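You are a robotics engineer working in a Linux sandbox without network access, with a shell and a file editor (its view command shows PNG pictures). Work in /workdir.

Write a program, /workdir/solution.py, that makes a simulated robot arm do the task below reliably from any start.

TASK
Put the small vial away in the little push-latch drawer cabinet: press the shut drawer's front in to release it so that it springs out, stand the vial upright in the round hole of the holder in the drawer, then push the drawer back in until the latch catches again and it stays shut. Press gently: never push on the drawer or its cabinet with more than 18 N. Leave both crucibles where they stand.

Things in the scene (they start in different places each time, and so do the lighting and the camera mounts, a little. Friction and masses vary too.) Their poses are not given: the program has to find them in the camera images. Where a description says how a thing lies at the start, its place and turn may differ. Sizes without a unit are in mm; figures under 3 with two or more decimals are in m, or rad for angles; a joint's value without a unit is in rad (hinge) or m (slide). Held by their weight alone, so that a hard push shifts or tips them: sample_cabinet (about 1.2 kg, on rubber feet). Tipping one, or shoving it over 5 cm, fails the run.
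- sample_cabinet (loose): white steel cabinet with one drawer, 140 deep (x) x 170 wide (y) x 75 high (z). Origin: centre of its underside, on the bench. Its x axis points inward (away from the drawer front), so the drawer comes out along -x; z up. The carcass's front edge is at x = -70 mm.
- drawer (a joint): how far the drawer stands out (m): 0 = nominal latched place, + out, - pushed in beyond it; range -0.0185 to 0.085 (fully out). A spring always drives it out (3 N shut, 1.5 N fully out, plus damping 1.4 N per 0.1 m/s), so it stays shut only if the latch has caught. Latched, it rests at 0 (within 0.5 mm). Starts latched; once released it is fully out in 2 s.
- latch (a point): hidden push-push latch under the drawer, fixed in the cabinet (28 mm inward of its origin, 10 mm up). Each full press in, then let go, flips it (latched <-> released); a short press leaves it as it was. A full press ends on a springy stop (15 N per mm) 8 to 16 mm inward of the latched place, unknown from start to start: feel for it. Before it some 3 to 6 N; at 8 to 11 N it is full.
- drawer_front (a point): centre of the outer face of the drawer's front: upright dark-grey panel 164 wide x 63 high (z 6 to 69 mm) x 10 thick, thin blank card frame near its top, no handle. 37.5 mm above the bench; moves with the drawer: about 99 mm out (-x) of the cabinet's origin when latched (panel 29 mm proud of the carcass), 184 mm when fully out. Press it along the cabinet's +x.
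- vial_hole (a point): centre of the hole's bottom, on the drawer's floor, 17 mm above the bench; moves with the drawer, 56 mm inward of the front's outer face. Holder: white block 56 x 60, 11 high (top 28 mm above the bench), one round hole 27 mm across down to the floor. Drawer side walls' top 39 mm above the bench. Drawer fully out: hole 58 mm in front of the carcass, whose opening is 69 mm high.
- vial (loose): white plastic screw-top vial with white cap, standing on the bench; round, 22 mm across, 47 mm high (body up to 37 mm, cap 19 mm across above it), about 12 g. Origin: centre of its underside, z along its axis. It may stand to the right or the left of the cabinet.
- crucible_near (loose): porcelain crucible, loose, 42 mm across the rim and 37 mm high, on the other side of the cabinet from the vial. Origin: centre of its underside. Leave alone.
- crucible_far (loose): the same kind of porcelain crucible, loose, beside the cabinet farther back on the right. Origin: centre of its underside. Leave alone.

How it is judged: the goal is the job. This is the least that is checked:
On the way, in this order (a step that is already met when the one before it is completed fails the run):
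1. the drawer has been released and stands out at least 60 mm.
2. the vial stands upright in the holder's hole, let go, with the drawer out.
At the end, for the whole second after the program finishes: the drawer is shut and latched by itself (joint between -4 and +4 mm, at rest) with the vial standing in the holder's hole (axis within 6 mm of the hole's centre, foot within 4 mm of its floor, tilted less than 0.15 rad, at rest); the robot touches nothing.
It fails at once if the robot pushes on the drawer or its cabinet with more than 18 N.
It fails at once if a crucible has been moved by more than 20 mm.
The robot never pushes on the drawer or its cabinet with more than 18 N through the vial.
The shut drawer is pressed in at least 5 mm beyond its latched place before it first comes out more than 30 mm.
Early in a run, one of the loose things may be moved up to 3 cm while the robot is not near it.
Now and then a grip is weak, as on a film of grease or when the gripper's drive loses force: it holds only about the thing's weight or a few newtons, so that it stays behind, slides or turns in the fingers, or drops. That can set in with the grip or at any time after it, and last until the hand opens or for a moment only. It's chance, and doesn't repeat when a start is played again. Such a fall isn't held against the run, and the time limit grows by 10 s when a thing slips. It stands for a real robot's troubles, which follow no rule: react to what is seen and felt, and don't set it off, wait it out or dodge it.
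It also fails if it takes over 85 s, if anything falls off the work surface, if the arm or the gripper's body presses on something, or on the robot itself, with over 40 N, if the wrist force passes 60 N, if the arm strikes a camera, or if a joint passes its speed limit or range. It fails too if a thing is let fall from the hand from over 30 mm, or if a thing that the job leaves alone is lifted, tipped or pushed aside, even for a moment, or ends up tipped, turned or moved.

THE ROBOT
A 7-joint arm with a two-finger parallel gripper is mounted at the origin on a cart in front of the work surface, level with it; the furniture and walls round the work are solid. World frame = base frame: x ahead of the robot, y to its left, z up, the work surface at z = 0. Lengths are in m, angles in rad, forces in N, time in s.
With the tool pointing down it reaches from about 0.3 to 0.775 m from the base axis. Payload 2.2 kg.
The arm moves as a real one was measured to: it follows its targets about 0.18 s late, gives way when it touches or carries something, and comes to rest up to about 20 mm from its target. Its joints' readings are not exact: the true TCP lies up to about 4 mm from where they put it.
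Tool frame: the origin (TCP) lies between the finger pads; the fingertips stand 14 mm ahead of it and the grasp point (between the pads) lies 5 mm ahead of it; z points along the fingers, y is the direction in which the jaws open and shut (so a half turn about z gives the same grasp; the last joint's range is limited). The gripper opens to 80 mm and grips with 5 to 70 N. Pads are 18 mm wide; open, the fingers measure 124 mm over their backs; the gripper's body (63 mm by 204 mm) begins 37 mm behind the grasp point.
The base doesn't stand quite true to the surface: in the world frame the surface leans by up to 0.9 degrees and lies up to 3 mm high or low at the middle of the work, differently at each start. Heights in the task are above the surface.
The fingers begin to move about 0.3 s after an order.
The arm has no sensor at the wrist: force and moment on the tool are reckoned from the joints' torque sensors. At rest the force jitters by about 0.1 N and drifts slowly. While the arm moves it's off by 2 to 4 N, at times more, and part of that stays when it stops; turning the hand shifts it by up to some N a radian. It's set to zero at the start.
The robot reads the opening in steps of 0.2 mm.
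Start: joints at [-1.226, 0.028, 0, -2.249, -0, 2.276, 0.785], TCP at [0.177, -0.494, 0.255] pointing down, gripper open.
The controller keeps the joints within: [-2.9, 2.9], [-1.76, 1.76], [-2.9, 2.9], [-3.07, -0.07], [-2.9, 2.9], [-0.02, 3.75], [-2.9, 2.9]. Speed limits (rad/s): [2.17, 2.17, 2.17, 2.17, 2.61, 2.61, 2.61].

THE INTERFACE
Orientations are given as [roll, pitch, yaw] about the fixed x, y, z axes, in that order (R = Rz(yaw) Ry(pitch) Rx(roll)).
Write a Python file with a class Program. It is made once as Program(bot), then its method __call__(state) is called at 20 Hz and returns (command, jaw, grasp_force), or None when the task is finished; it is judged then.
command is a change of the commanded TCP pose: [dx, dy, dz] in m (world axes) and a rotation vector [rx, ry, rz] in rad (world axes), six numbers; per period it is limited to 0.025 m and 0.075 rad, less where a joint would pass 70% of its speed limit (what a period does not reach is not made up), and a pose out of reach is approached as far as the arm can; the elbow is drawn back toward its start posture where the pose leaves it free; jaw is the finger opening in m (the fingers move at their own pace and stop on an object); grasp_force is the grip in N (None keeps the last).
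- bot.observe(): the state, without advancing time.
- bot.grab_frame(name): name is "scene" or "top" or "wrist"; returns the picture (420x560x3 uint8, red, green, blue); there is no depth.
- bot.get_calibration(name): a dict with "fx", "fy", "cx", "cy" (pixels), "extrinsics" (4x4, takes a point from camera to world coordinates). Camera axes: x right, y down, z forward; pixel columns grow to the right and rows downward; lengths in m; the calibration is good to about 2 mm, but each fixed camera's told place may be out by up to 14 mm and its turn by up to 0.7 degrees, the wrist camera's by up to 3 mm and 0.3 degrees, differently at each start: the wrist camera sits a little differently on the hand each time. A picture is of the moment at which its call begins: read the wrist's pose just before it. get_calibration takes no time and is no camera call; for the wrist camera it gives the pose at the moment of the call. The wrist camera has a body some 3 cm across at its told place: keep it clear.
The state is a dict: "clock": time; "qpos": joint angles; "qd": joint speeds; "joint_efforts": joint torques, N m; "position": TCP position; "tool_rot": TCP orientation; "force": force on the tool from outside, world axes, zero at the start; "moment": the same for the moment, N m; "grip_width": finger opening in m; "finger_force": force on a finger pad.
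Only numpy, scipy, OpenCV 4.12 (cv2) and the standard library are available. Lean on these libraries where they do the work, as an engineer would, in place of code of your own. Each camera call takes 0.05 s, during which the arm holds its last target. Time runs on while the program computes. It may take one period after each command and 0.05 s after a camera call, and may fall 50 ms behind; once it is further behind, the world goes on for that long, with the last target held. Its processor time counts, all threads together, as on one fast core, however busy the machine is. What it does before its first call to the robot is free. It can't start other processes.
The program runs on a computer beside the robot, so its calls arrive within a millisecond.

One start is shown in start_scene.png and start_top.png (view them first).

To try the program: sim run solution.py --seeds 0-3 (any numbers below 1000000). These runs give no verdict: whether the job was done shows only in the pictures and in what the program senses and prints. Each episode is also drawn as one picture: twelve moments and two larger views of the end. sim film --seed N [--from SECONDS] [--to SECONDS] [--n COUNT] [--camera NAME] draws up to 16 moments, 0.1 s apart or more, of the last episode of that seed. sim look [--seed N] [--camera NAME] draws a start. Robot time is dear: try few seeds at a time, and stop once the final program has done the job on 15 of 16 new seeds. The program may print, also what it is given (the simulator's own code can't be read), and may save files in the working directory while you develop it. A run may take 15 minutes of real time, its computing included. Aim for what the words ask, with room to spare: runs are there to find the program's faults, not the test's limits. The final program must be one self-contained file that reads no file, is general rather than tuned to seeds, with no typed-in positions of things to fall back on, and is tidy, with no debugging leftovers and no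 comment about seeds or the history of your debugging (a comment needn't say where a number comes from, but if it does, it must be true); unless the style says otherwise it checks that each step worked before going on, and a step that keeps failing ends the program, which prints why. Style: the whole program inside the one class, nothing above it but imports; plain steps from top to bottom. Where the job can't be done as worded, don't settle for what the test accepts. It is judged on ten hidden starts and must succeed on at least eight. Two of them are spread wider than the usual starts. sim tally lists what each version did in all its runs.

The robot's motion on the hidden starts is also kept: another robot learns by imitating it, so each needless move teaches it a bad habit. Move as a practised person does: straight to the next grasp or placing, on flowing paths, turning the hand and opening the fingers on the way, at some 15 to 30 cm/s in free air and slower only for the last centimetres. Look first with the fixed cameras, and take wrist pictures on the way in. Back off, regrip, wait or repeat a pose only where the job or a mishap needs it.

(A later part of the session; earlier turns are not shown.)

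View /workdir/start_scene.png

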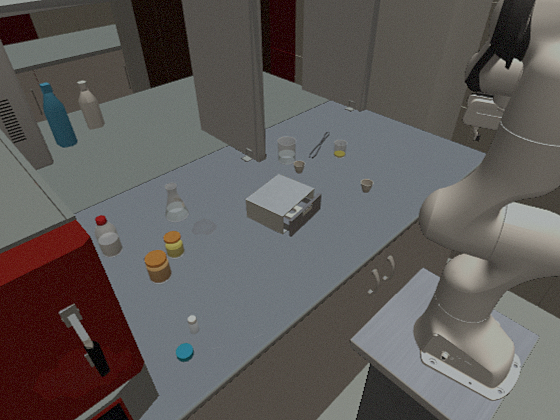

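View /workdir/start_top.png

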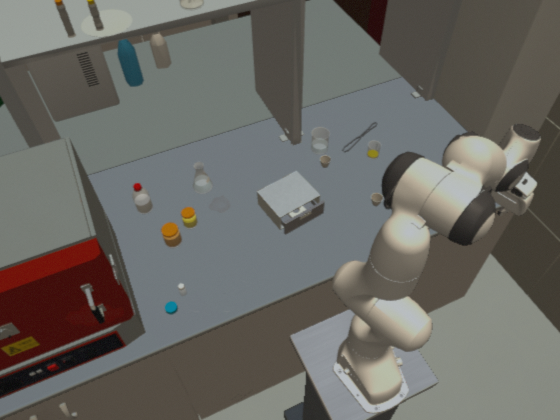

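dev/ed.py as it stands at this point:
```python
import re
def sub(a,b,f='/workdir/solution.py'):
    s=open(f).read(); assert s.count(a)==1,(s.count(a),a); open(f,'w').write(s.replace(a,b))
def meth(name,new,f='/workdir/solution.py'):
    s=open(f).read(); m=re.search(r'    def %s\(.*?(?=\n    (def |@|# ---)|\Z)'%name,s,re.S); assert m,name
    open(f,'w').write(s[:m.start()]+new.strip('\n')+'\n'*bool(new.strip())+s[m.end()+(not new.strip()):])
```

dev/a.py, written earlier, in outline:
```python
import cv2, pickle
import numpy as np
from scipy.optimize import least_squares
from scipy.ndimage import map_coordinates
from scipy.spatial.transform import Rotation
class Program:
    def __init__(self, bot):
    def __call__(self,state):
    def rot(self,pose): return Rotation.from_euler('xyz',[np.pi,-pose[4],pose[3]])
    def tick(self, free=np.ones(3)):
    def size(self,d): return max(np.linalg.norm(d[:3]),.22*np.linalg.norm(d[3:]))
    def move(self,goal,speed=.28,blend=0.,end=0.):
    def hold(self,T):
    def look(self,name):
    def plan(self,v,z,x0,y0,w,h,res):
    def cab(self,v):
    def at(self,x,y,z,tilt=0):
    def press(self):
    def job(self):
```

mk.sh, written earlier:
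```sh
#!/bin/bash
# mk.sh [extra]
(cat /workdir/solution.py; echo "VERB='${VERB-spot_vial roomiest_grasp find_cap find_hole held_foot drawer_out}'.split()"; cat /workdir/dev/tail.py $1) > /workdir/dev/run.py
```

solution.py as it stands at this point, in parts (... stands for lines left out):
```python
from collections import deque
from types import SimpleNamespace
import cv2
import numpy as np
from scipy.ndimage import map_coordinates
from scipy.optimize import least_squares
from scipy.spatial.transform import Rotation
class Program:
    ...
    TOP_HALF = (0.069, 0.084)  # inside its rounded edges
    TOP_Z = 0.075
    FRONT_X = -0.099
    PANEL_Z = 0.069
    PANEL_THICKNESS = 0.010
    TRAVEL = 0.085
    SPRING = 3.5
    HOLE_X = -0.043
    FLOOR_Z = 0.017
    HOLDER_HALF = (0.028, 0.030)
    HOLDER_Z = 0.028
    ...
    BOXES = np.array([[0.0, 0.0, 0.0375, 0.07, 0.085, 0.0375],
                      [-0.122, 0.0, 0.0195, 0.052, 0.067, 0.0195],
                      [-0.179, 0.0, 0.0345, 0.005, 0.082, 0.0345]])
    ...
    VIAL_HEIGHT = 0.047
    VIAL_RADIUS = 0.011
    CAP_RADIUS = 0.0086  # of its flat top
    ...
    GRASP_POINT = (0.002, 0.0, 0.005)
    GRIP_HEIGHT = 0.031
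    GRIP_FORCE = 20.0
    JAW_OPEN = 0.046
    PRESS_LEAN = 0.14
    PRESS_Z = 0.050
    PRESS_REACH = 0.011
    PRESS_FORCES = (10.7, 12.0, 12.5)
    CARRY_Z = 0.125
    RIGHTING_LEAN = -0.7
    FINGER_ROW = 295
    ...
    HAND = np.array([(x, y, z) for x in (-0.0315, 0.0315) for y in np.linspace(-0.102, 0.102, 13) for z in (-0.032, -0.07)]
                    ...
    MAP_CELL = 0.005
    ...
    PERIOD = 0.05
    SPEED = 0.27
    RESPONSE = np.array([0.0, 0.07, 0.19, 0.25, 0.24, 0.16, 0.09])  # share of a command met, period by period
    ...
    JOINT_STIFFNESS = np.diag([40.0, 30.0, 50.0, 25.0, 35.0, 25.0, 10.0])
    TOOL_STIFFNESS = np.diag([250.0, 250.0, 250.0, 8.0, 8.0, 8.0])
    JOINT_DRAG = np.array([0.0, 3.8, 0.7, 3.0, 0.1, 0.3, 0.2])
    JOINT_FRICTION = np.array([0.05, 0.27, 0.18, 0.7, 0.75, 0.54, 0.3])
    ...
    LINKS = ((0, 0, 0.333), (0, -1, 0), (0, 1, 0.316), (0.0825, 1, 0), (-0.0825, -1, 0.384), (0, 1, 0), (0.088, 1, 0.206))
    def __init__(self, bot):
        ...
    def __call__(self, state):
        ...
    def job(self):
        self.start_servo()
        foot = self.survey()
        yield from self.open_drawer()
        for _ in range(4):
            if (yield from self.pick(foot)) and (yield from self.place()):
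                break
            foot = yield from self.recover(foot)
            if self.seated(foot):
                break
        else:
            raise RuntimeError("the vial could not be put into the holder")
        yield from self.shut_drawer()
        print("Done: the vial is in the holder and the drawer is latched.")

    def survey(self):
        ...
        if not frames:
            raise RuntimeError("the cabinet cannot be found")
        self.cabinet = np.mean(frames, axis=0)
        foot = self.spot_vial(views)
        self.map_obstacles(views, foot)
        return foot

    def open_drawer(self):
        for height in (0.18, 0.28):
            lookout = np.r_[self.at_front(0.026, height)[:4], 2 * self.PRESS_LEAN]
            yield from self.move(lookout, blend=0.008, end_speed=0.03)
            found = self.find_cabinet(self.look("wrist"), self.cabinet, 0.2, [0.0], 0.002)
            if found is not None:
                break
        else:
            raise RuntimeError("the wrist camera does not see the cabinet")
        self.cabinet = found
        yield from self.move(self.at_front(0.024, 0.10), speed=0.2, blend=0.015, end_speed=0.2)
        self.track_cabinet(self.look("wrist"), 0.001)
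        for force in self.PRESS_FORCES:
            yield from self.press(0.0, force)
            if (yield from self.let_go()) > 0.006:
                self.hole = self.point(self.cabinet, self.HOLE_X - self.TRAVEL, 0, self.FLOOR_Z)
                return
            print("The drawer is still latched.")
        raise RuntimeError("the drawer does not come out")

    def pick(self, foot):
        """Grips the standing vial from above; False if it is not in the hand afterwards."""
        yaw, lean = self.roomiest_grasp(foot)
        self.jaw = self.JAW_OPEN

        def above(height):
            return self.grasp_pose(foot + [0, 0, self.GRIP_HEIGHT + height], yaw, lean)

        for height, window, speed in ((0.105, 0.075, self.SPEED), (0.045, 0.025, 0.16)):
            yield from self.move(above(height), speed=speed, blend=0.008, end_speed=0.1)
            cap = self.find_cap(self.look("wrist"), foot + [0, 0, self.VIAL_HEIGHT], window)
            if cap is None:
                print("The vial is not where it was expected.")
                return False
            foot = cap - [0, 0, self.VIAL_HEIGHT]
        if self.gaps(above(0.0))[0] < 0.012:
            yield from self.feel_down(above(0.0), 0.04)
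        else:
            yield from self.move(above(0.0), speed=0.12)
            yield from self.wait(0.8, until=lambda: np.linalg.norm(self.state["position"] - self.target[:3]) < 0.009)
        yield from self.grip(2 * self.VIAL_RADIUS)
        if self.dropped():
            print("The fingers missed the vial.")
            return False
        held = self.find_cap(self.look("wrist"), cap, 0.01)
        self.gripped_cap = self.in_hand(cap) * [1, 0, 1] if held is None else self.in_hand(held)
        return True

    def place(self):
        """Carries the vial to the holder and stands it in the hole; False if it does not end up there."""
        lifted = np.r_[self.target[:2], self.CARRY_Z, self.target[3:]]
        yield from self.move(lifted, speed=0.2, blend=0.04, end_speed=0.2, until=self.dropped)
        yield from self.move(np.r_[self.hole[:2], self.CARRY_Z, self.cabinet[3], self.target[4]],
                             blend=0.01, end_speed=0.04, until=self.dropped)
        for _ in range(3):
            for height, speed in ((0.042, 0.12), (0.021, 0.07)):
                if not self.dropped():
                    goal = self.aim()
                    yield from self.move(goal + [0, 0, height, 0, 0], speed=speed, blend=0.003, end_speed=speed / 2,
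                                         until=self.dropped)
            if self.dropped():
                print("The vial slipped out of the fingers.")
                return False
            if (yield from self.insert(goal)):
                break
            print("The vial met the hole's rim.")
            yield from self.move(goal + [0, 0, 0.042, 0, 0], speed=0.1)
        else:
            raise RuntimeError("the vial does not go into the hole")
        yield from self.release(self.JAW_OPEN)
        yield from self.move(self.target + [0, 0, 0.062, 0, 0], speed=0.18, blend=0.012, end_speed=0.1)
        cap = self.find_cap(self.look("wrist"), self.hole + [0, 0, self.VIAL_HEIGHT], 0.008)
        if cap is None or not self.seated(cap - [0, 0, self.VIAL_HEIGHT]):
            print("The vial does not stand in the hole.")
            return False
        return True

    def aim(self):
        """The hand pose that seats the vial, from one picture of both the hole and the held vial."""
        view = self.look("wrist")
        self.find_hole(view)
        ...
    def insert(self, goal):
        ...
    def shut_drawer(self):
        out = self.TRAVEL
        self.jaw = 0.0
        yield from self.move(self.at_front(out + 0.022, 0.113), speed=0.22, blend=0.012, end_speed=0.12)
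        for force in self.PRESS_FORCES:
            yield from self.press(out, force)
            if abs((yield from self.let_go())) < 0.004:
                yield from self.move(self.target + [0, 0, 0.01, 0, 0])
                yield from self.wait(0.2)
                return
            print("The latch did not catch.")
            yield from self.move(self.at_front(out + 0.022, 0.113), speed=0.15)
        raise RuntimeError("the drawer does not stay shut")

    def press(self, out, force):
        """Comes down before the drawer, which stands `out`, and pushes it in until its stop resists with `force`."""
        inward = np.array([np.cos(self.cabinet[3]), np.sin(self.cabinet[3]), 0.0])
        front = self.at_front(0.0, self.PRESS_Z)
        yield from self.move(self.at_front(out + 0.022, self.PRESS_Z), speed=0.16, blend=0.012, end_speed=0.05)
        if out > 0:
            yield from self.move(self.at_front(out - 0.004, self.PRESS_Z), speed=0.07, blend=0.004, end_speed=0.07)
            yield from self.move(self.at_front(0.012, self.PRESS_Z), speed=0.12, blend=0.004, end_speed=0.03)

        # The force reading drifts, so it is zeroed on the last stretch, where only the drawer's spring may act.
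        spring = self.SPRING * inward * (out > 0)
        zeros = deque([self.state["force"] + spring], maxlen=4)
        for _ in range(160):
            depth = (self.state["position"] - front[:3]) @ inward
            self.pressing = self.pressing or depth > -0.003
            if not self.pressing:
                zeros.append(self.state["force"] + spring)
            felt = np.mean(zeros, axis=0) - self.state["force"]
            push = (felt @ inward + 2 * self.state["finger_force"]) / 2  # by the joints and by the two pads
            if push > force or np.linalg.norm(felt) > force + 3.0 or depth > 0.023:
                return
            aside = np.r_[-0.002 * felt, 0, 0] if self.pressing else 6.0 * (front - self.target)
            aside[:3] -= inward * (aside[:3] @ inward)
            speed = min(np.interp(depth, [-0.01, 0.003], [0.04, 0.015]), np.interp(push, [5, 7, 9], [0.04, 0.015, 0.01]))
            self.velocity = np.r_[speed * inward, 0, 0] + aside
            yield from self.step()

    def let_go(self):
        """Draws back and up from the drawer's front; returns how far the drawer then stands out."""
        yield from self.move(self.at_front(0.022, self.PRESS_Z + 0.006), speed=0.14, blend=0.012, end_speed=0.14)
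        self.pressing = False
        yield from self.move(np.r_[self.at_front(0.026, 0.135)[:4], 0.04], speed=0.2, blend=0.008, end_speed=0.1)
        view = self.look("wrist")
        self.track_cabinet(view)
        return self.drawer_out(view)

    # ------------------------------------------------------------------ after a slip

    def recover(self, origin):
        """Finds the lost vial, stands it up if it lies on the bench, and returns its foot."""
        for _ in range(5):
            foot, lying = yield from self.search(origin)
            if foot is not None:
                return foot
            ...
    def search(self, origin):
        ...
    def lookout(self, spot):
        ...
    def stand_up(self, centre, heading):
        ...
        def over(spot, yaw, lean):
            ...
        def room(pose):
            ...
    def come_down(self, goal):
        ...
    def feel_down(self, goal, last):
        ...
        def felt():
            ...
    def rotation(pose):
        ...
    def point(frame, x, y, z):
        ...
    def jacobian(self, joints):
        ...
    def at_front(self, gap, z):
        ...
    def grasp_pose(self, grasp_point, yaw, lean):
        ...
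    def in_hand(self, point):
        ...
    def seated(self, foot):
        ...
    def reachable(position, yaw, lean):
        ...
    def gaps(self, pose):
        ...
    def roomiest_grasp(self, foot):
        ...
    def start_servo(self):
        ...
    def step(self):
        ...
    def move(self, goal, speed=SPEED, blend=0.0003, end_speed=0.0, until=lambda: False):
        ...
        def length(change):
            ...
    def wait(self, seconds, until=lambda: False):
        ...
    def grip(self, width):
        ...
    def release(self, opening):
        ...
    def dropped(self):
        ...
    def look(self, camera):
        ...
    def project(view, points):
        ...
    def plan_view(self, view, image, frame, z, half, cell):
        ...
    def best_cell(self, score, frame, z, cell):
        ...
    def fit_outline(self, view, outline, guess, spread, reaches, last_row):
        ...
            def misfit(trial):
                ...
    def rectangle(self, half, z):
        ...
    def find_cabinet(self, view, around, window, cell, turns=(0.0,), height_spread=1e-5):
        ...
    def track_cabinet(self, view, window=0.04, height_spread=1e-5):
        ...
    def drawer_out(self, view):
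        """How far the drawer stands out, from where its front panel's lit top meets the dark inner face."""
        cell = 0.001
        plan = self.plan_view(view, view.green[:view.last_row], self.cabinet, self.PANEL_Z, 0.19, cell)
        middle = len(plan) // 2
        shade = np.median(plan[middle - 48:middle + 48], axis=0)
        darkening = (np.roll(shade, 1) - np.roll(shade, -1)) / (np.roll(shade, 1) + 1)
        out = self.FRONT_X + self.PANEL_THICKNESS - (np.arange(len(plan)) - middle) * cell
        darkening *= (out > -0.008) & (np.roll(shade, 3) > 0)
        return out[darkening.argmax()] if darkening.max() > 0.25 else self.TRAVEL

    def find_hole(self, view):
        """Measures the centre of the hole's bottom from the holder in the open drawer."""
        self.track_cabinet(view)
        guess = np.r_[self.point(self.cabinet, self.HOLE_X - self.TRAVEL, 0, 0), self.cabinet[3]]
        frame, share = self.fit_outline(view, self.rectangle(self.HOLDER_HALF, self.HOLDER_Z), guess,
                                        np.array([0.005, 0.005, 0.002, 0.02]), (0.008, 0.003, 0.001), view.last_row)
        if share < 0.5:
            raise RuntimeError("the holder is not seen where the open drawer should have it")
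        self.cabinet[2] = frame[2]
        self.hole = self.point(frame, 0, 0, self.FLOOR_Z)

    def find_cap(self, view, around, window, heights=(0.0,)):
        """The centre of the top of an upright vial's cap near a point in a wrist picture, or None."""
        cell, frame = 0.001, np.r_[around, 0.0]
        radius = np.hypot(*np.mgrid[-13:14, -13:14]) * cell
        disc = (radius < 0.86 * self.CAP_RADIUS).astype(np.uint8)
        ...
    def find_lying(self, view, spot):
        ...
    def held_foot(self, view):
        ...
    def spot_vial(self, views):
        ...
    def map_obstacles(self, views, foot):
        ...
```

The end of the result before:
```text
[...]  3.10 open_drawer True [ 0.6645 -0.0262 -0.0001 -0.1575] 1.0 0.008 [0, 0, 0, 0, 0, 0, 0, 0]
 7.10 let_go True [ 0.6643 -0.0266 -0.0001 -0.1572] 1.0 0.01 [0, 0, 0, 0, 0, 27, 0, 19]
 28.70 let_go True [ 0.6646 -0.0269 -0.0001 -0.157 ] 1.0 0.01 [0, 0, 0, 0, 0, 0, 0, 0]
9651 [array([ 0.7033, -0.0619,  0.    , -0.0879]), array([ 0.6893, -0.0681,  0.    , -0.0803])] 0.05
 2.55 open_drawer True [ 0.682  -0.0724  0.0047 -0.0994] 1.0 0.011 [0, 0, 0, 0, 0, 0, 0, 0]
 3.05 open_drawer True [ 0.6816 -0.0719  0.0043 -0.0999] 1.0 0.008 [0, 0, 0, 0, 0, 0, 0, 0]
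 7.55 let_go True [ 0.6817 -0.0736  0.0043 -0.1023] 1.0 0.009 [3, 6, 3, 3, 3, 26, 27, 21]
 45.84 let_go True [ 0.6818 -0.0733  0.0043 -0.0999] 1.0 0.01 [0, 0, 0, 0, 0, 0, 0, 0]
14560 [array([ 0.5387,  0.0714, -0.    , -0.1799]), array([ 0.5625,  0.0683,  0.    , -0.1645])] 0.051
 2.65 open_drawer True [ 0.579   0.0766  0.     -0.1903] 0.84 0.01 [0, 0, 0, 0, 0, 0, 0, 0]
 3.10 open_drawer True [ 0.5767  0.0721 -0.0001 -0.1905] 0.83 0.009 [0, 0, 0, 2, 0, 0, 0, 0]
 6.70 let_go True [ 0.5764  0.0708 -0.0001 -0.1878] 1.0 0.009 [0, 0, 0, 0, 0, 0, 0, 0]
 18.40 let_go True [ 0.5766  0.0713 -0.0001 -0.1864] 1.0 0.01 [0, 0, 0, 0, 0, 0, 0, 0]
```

```bash
cd /workdir; cat > dev/e10.py <<'E'
from ed import *
meth('open_drawer','''
    def open_drawer(self):
        for height in (0.18, 0.28):
            lookout = np.r_[self.at_front(0.026, height)[:4], 2 * self.PRESS_LEAN]
            yield from self.move(lookout, blend=0.008, end_speed=0.03)
            if self.track_cabinet(self.look("wrist"), 0.08, 0.002):
                break
        else:
            raise RuntimeError("the wrist camera does not see the cabinet")
        yield from self.move(self.at_front(0.024, 0.10), speed=0.2, blend=0.015, end_speed=0.2)
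        self.track_cabinet(self.look("wrist"), 0.04, 0.001)
        # If the cabinet has just been moved, the hand follows it before it sinks below the panel's top.
        yield from self.move(self.at_front(0.024, 0.10), speed=0.2, blend=0.015, end_speed=0.2)
        for force in self.PRESS_FORCES:
            yield from self.press(0.0, force)
            if (yield from self.let_go()) > 0.006:
                return
            print("The drawer is still latched.")
        raise RuntimeError("the drawer does not come out")
''')
sub('''        for height, window, speed in ((0.105, 0.075, self.SPEED), (0.045, 0.025, 0.16)):
''','''        tight = self.gaps(above(0.0))[0] < 0.012
        for height, window, speed in ((0.105, 0.075, self.SPEED), (0.045 if tight else 0.028, 0.025, 0.15)):
''')
sub('''        if self.gaps(above(0.0))[0] < 0.012:
''','''        if tight:
''')
meth('place','''
    def place(self):
        """Carries the vial to the holder and stands it in the hole; False if it does not end up there."""
        for _ in range(3):
            lifted = np.r_[self.target[:2], self.CARRY_Z, self.target[3:]]
            yield from self.move(lifted, speed=0.2, blend=0.04, end_speed=0.2, until=self.dropped)
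            yield from self.move(np.r_[self.hole[:2], self.CARRY_Z, self.cabinet[3], self.target[4]],
                                 blend=0.01, end_speed=0.04, until=self.dropped)
            if (yield from self.insert()):
                break
            if self.dropped():
                print("The vial slipped out of the fingers.")
                return False
            print("The vial did not go into the hole.")
        else:
            raise RuntimeError("the vial does not go into the hole")

        yield from self.release(self.JAW_OPEN)
        clear, stands = self.target + [0, 0, 0.062, 0, 0], False
        for left in (0.04, 0.012):
            yield from self.move(clear, speed=0.18, blend=left, end_speed=0.1)
            if not stands:
                cap = self.find_cap(self.look("wrist"), self.hole + [0, 0, self.VIAL_HEIGHT], 0.008)
                stands = cap is not None and self.seated(cap - [0, 0, self.VIAL_HEIGHT])
        if not stands:
            print("The vial does not stand in the hole.")
        return stands
''')
meth('aim','''
    def aim(self, window=0.0):
        """The hand pose that seats the vial, from one picture of both the hole and the held vial; None without both."""
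        if self.dropped():
            return None
        view = self.look("wrist")
        self.track_cabinet(view, window)
        if not self.find_hole(view):
            return None
        return np.r_[self.hole - self.rotation(self.target).apply(self.held_foot(view)), self.target[3:]]
''')
meth('insert','''
    def insert(self):
        """Lowers the vial into the hole, holding back above the rim until it is centred; False if it does not go in."""
        for window, height, speed in ((0.04, 0.042, 0.12), (0.0, 0.021, 0.07)):
            if (goal := self.aim(window)) is None:
                return False
            yield from self.move(goal + [0, 0, height, 0, 0], speed=speed, blend=0.003, end_speed=speed / 2,
                                 until=self.dropped)

        rim = self.HOLDER_Z - self.FLOOR_Z
        free = deque([self.state["force"][2]], maxlen=4)
        aimed = False
        for period in range(80):
            if not aimed and self.state["position"][2] - goal[2] < rim + 0.02:
                goal, aimed = self.aim(), True
            if goal is None or self.dropped():
                return False
            offset = self.state["position"] - goal[:3]
            if offset[2] > rim + 0.004:
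                free.append(self.state["force"][2])
            if offset[2] < 0.002 or self.state["force"][2] - np.mean(free) > 4.5:
                break
            centred = np.linalg.norm(offset[:2]) < 0.0012 + 0.00007 * period or offset[2] < rim
            lowest = goal[2] + (0.0 if centred else rim + 0.005)
            self.velocity = 8.0 * (goal - self.target)
            self.velocity[2] = np.clip(7.0 * (lowest - self.target[2]), -0.035, 0.0)
            yield from self.step()
        return self.state["position"][2] - goal[2] < rim / 2
''')
sub('''        front = self.at_front(0.0, self.PRESS_Z)
        yield from self.move(self.at_front(out + 0.022''','''        yield from self.move(self.at_front(out + 0.022''')
sub('''        for _ in range(160):
            depth = (self.state["position"] - front[:3]) @ inward
''','''        met = out > 0
        for _ in range(160):
            front = self.at_front(0.0, self.PRESS_Z)
            depth = (self.state["position"] - front[:3]) @ inward
            touching = self.state["finger_force"] > 0.6
            if not met and (touching or depth > 0):  # the latched front is where it is first felt
                self.cabinet[:3] += depth * inward
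                met, depth = touching, 0.0
''')
meth('let_go','''
    def let_go(self):
        """Draws back and up from the drawer's front; returns how far the drawer then stands out."""
        yield from self.move(self.at_front(0.022, self.PRESS_Z + 0.006), speed=0.14, blend=0.012, end_speed=0.14)
        self.pressing = False
        for height in (0.16, 0.19, 0.22):
            yield from self.move(np.r_[self.at_front(0.012, height)[:4], 0.04], speed=0.2, blend=0.008, end_speed=0.1)
            view = self.look("wrist")
            if self.track_cabinet(view, 0.04) and (out := self.drawer_out(view)) is not None:
                return out
        raise RuntimeError("the wrist camera does not see the drawer")
''')
meth('track_cabinet','''
    def track_cabinet(self, view, window, height_spread=1e-5):
        """Brings the cabinet's place up to date from a wrist picture; False if it is not seen."""
        frame = self.find_cabinet(view, self.cabinet, window, 0.002, height_spread=height_spread)
        if frame is not None:
            self.cabinet = frame
            self.hole = self.point(frame, self.HOLE_X - self.TRAVEL, 0, self.FLOOR_Z)
        return frame is not None
''')
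sub('''        """How far the drawer stands out, from where its front panel's lit top meets the dark inner face."""
        cell = 0.001
''','''        """How far the drawer stands out, from where its front panel's lit top meets the dark inner face.

        None if the camera is too far out to see that face on a shut drawer.
        """
        cell, face = 0.001, self.FRONT_X + self.PANEL_THICKNESS
        if Rotation.from_euler("z", -self.cabinet[3]).apply(view.eye - self.cabinet[:3])[0] < face + 0.014:
            return None
''')
sub("out = self.FRONT_X + self.PANEL_THICKNESS - (np","out = face - (np")
meth('find_hole','''
    def find_hole(self, view):
        """Measures the centre of the hole's bottom from the holder in the open drawer; False if that is not seen."""
        guess = np.r_[self.point(self.cabinet, self.HOLE_X - self.TRAVEL, 0, 0), self.cabinet[3]]
        frame, share = self.fit_outline(view, self.rectangle(self.HOLDER_HALF, self.HOLDER_Z), guess,
                                        np.array([0.005, 0.005, 0.002, 0.02]), (0.008, 0.003, 0.001), view.last_row)
        if share > 0.5:
            self.cabinet[2] = frame[2]
            self.hole = self.point(frame, 0, 0, self.FLOOR_Z)
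        return share > 0.5
''')
E
cd dev; python3 e10.py; cd ..; VERB="find_cabinet find_cap aim drawer_out" dev/mk.sh; sim run dev/run.py --seeds 10,11,13 2>&1 | tail -90
```

```text
seed 10: ran (25.7 s, 0.05 s of it while the program computed)
  peaks (forces smoothed over 0.04 s; joint_speed as a share of its limit): {'wrist_N': 12.06, 'joint_speed': 0.36}
  printed:
    log 12996
    0.00 find_cabinet [ 0.6045 -0.1038  0.     -0.229 ]
    0.00 find_cabinet [ 0.5942 -0.1015 -0.     -0.2226]
    2.25 find_cabinet [ 0.605  -0.1079  0.0008 -0.2347]
    2.75 find_cabinet [ 0.6041 -0.1066  0.0001 -0.2339]
    7.00 find_cabinet [ 0.5904 -0.0983  0.0001 -0.2344]
    7.00 drawer_out 0.016999999999999987
    8.30 find_cap [ 0.536  -0.3662  0.0459]
    8.90 find_cap [ 0.5373 -0.3654  0.0452]
    10.15 find_cap [ 0.5381 -0.3631  0.0451]
    10.70 aim None
    The vial slipped out of the fingers.
    11.95 find_cap None
    11.95 find_cap [ 0.5368 -0.3666  0.0467]
    12.40 find_cap [ 0.537  -0.366   0.0462]
    12.95 find_cap [ 0.5377 -0.3639  0.045 ]
    14.15 find_cap [ 0.5383 -0.3623  0.0451]
    15.90 find_cabinet [ 0.5905 -0.0995  0.0001 -0.2354]
    15.90 find_cap [ 0.4747 -0.0975  0.1337]
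    15.90 aim [ 0.4647 -0.0715  0.0544 -0.2344  0.    ]
    16.25 find_cabinet [ 0.5897 -0.0993  0.0002 -0.2352]
    16.25 find_cap [ 0.4662 -0.0678  0.1276]
    16.25 aim [ 0.4642 -0.0715  0.0554 -0.2344  0.    ]
    16.65 find_cabinet [ 0.5897 -0.0988  0.0011 -0.2362]
    16.65 find_cap [ 0.4629 -0.0718  0.0948]
    16.65 aim [ 0.4642 -0.0707  0.0551 -0.2344  0.    ]
    18.20 find_cap [ 0.4661 -0.069   0.0645]
    23.90 find_cabinet [ 0.5902 -0.0983  0.0008 -0.2346]
    23.90 drawer_out -1.3877787807814457e-17
    Done: the vial is in the holder and the drawer is latched.
seed 11: ran (22.2 s, 0.05 s of it while the program computed)
  peaks (forces smoothed over 0.04 s; joint_speed as a share of its limit): {'wrist_N': 12.03, 'joint_speed': 0.34}
  printed:
    log 14356
    0.00 find_cabinet [ 0.6438 -0.0582  0.     -0.2879]
    0.00 find_cabinet [ 0.6323 -0.0577 -0.     -0.281 ]
    2.50 find_cabinet [ 0.654  -0.0645  0.0008 -0.302 ]
    3.00 find_cabinet [ 0.6525 -0.0661 -0.003  -0.3084]
    7.35 find_cabinet [ 0.6525 -0.0696 -0.003  -0.3104]
    7.35 drawer_out 0.017999999999999988
    8.85 find_cap [ 0.5493 -0.4022  0.0588]
    9.40 find_cap [ 0.5515 -0.4031  0.0527]
    10.65 find_cap [ 0.5488 -0.4013  0.0455]
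    12.65 find_cabinet [ 0.6531 -0.0688 -0.003  -0.3136]
    12.65 find_cap [ 0.5309 -0.0639  0.1252]
    12.65 aim [ 0.5336 -0.0272  0.0575 -0.3104 -0.    ]
    13.00 find_cabinet [ 0.652  -0.0701 -0.0056 -0.3113]
    13.00 find_cap [ 0.5297 -0.0307  0.1193]
    13.00 aim [ 0.5326 -0.0309  0.0587 -0.3104 -0.    ]
    13.35 find_cabinet [ 0.6519 -0.0698 -0.0045 -0.3137]
    13.35 find_cap [ 0.5282 -0.0302  0.0906]
    13.35 aim [ 0.5325 -0.0303  0.0589 -0.3104 -0.    ]
    14.90 find_cap [ 0.5307 -0.0301  0.0604]
    20.45 find_cabinet [ 0.6526 -0.0694 -0.0043 -0.3099]
    20.45 drawer_out 0.000999999999999987
    Done: the vial is in the holder and the drawer is latched.
seed 13: ran (21.26 s, 0.06 s of it while the program computed)
  peaks (forces smoothed over 0.04 s; joint_speed as a share of its limit): {'wrist_N': 12.25, 'joint_speed': 0.33}
  printed:
    log 11620
    0.00 find_cabinet [ 0.613   0.0648  0.     -0.1579]
    0.00 find_cabinet [ 0.6435  0.0726  0.     -0.1535]
    2.86 find_cabinet [ 0.6298  0.0444  0.0033 -0.1697]
    3.36 find_cabinet [ 0.6292  0.0449  0.0028 -0.1696]
    7.11 find_cabinet [ 0.6302  0.0429  0.0028 -0.1701]
    7.11 drawer_out 0.016999999999999987
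    8.46 find_cap [ 0.6014 -0.2152  0.0489]
    9.06 find_cap [ 0.6019 -0.214   0.047 ]
    10.31 find_cap [ 0.6015 -0.2143  0.0468]
    12.01 find_cabinet [ 0.6316  0.042   0.0028 -0.1731]
    12.01 find_cap [0.5163 0.0298 0.132 ]
    12.01 aim [ 0.5049  0.0645  0.0562 -0.1701 -0.    ]
    12.36 find_cabinet [ 0.63    0.0411  0.0011 -0.1711]
    12.36 find_cap [0.5044 0.0626 0.1269]
    12.36 aim [ 0.5042  0.0643  0.0574 -0.1701 -0.    ]
    12.71 find_cabinet [ 0.6298  0.0418  0.0023 -0.1715]
    12.71 find_cap [0.5027 0.0605 0.0973]
    12.71 aim [ 0.5039  0.0652  0.0573 -0.1701 -0.    ]
    14.36 find_cap [0.5055 0.0643 0.0657]
    19.46 find_cabinet [ 0.6304  0.0425  0.0022 -0.1709]
    19.46 drawer_out -1.3877787807814457e-17
    Done: the vial is in the holder and the drawer is latched.
seed 10 drawn, picture: /workdir/pics/film_39_10.png
seed 11 drawn, picture: /workdir/pics/film_39_11.png
seed 13 drawn, picture: /workdir/pics/film_39_13.png
3 run
```

```bash
cd /workdir; cat dev/when.py dev/drop.py; sim tally | tail -30
```

View /workdir/pics/film_39_10.png

```text
WHEN={13157:.15,10752:.9,11571:0.95,9651:.6}
def _m(s,r):
    t=s.state['clock']
    if s.tag().startswith('place') and not hasattr(s,'t0'): s.t0=t
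    if hasattr(s,'t0') and s.t0+s.when<=t<s.t0+s.when+.15: return (r[0],.032,r[2])
    return r
_i=Program.__init__
def _init(s,bot):
    _i(s,bot); s.when=WHEN.get(int(bot.get_calibration('scene')['extrinsics'][0,3]*-1e5),.8)
Program.__init__=_init; Program.meddle=_m
version 1, dev/cap.py: 8 runs, on seeds 0-7; peak wrist force 0 N, highest fall 0 mm, largest shift of a thing to be left alone 0 mm
version 2, dev/ex1.py: 1 runs, on seeds 3; peak wrist force 1 N, highest fall 0 mm, largest shift of a thing to be left alone 0 mm
version 3, dev/a.py: 1 runs, on seeds 3; peak wrist force 20 N, highest fall 0 mm, largest shift of a thing to be left alone 0 mm
version 4, dev/run.py: 2 runs, on seeds 1-2; peak wrist force 20 N, highest fall 0 mm, largest shift of a thing to be left alone 0 mm
version 5, dev/run.py: 2 runs, on seeds 1-2; peak wrist force 16 N, highest fall 0 mm, largest shift of a thing to be left alone 0 mm
version 6, dev/run.py: 2 runs, on seeds 1-2; peak wrist force 13 N, highest fall 0 mm, largest shift of a thing to be left alone 0 mm
version 7, dev/run.py: 6 runs, on seeds 2-7; peak wrist force 13 N, highest fall 0 mm, largest shift of a thing to be left alone 0 mm
version 8, dev/run.py: 4 runs, on seeds 3-6; peak wrist force 13 N, highest fall 37 mm, largest shift of a thing to be left alone 0 mm
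version 9, dev/run.py: 4 runs, on seeds 3-6; peak wrist force 26 N, highest fall 67 mm, largest shift of a thing to be left alone 0 mm
version 10, dev/run.py: 6 runs, on seeds 8-13; peak wrist force 13 N, highest fall 0 mm, largest shift of a thing to be left alone 0 mm
version 11, dev/run.py: 3 runs, on seeds 10-11,13; peak wrist force 12 N, highest fall 0 mm, largest shift of a thing to be left alone 0 mm
The program as it stands hasn't run.
```

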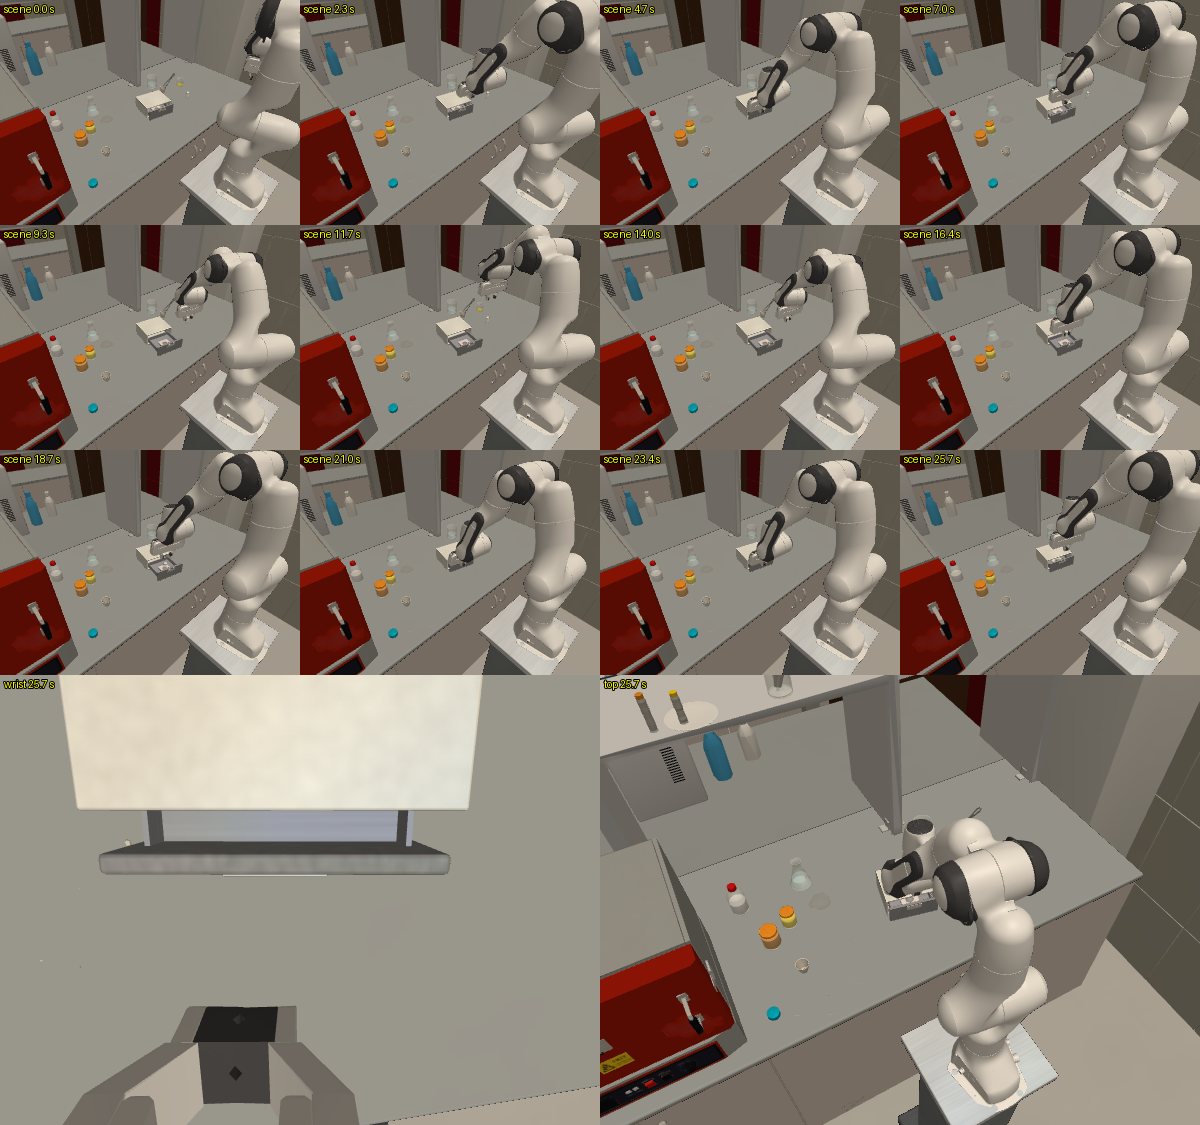

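```bash
cd /workdir; VERB="find_cap find_lying aim drawer_out" dev/mk.sh "dev/when.py dev/drop.py"; sim run dev/run.py --seeds 4,5 2>&1 | tail -120
```

```text
seed 4: ran (53.46 s, 0.21 s of it while the program computed)
  peaks (forces smoothed over 0.04 s; joint_speed as a share of its limit): {'wrist_N': 11.66, 'joint_speed': 0.62}
  printed:
    log 10752
    7.61 drawer_out 0.016999999999999987
    9.46 find_cap [ 0.5093 -0.3833  0.0522]
    10.06 find_cap [ 0.51   -0.3829  0.05  ]
    11.31 find_cap [ 0.51   -0.3813  0.0488]
    12.91 aim None
    The vial slipped out of the fingers.
    14.51 find_cap None
    14.51 find_cap None
    14.51 find_cap None
    14.51 find_lying (0.8747388124465942, array([ 0.4685, -0.2098,  0.0123]), np.float64(3.0106929596902177))
    The vial lies on its side.
    25.25 find_cap None
    25.25 find_cap None
    25.25 find_cap None
    25.25 find_lying (0.9155579805374146, array([ 0.4498, -0.1993,  0.0123]), np.float64(1.178097245096172))
    The vial lies on its side.
    38.91 find_cap None
    38.91 find_cap [ 0.4571 -0.1897  0.0543]
    40.51 find_cap [ 0.4592 -0.1906  0.0519]
    41.11 find_cap [ 0.4592 -0.1893  0.0499]
    42.36 find_cap [ 0.4583 -0.1889  0.0482]
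    43.91 find_cap [0.5481 0.008  0.1301]
    43.91 aim [ 0.5652  0.0302  0.0567 -0.2759  0.    ]
    44.26 find_cap [0.5626 0.0355 0.1237]
    44.26 aim [ 0.5647  0.0305  0.0574 -0.2759  0.    ]
    44.61 find_cap [0.5622 0.0276 0.0945]
    44.61 aim [ 0.5647  0.0313  0.0571 -0.2759  0.    ]
    46.16 find_cap [0.5639 0.0316 0.0642]
    51.66 drawer_out -1.3877787807814457e-17
    Done: the vial is in the holder and the drawer is latched.
seed 5: ran (26.86 s, 0.06 s of it while the program computed)
  peaks (forces smoothed over 0.04 s; joint_speed as a share of its limit): {'wrist_N': 12.16, 'joint_speed': 0.34}
  printed:
    log 11571
    7.31 drawer_out 0.016999999999999987
    8.61 find_cap [ 0.4445 -0.2698  0.0459]
    9.26 find_cap [ 0.4456 -0.2694  0.0432]
    10.51 find_cap [ 0.4458 -0.2692  0.0416]
    12.16 aim None
    The vial slipped out of the fingers.
    13.51 find_cap None
    13.51 find_cap [ 0.4974 -0.1101  0.0497]
    14.06 find_cap [ 0.4979 -0.1098  0.0487]
    14.51 find_cap [ 0.4982 -0.1092  0.046 ]
    16.76 find_cap [ 0.4971 -0.1068  0.0436]
    17.76 find_cap [ 0.5248 -0.034   0.124 ]
    17.76 aim [ 0.5396 -0.0094  0.0681 -0.1532  0.    ]
    18.01 find_cap [ 0.5352 -0.0035  0.1144]
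    18.01 aim [ 0.5389 -0.0091  0.0686 -0.1545  0.    ]
    18.36 find_cap [ 0.5375 -0.009   0.0922]
    18.36 aim [ 0.5389 -0.0083  0.0686 -0.1545  0.    ]
    19.96 find_cap [ 0.5393 -0.0091  0.0622]
    25.06 drawer_out -1.3877787807814457e-17
    Done: the vial is in the holder and the drawer is latched.
seed 4 drawn, picture: /workdir/pics/film_41_4.png
seed 5 drawn, picture: /workdir/pics/film_41_5.png
2 run
```

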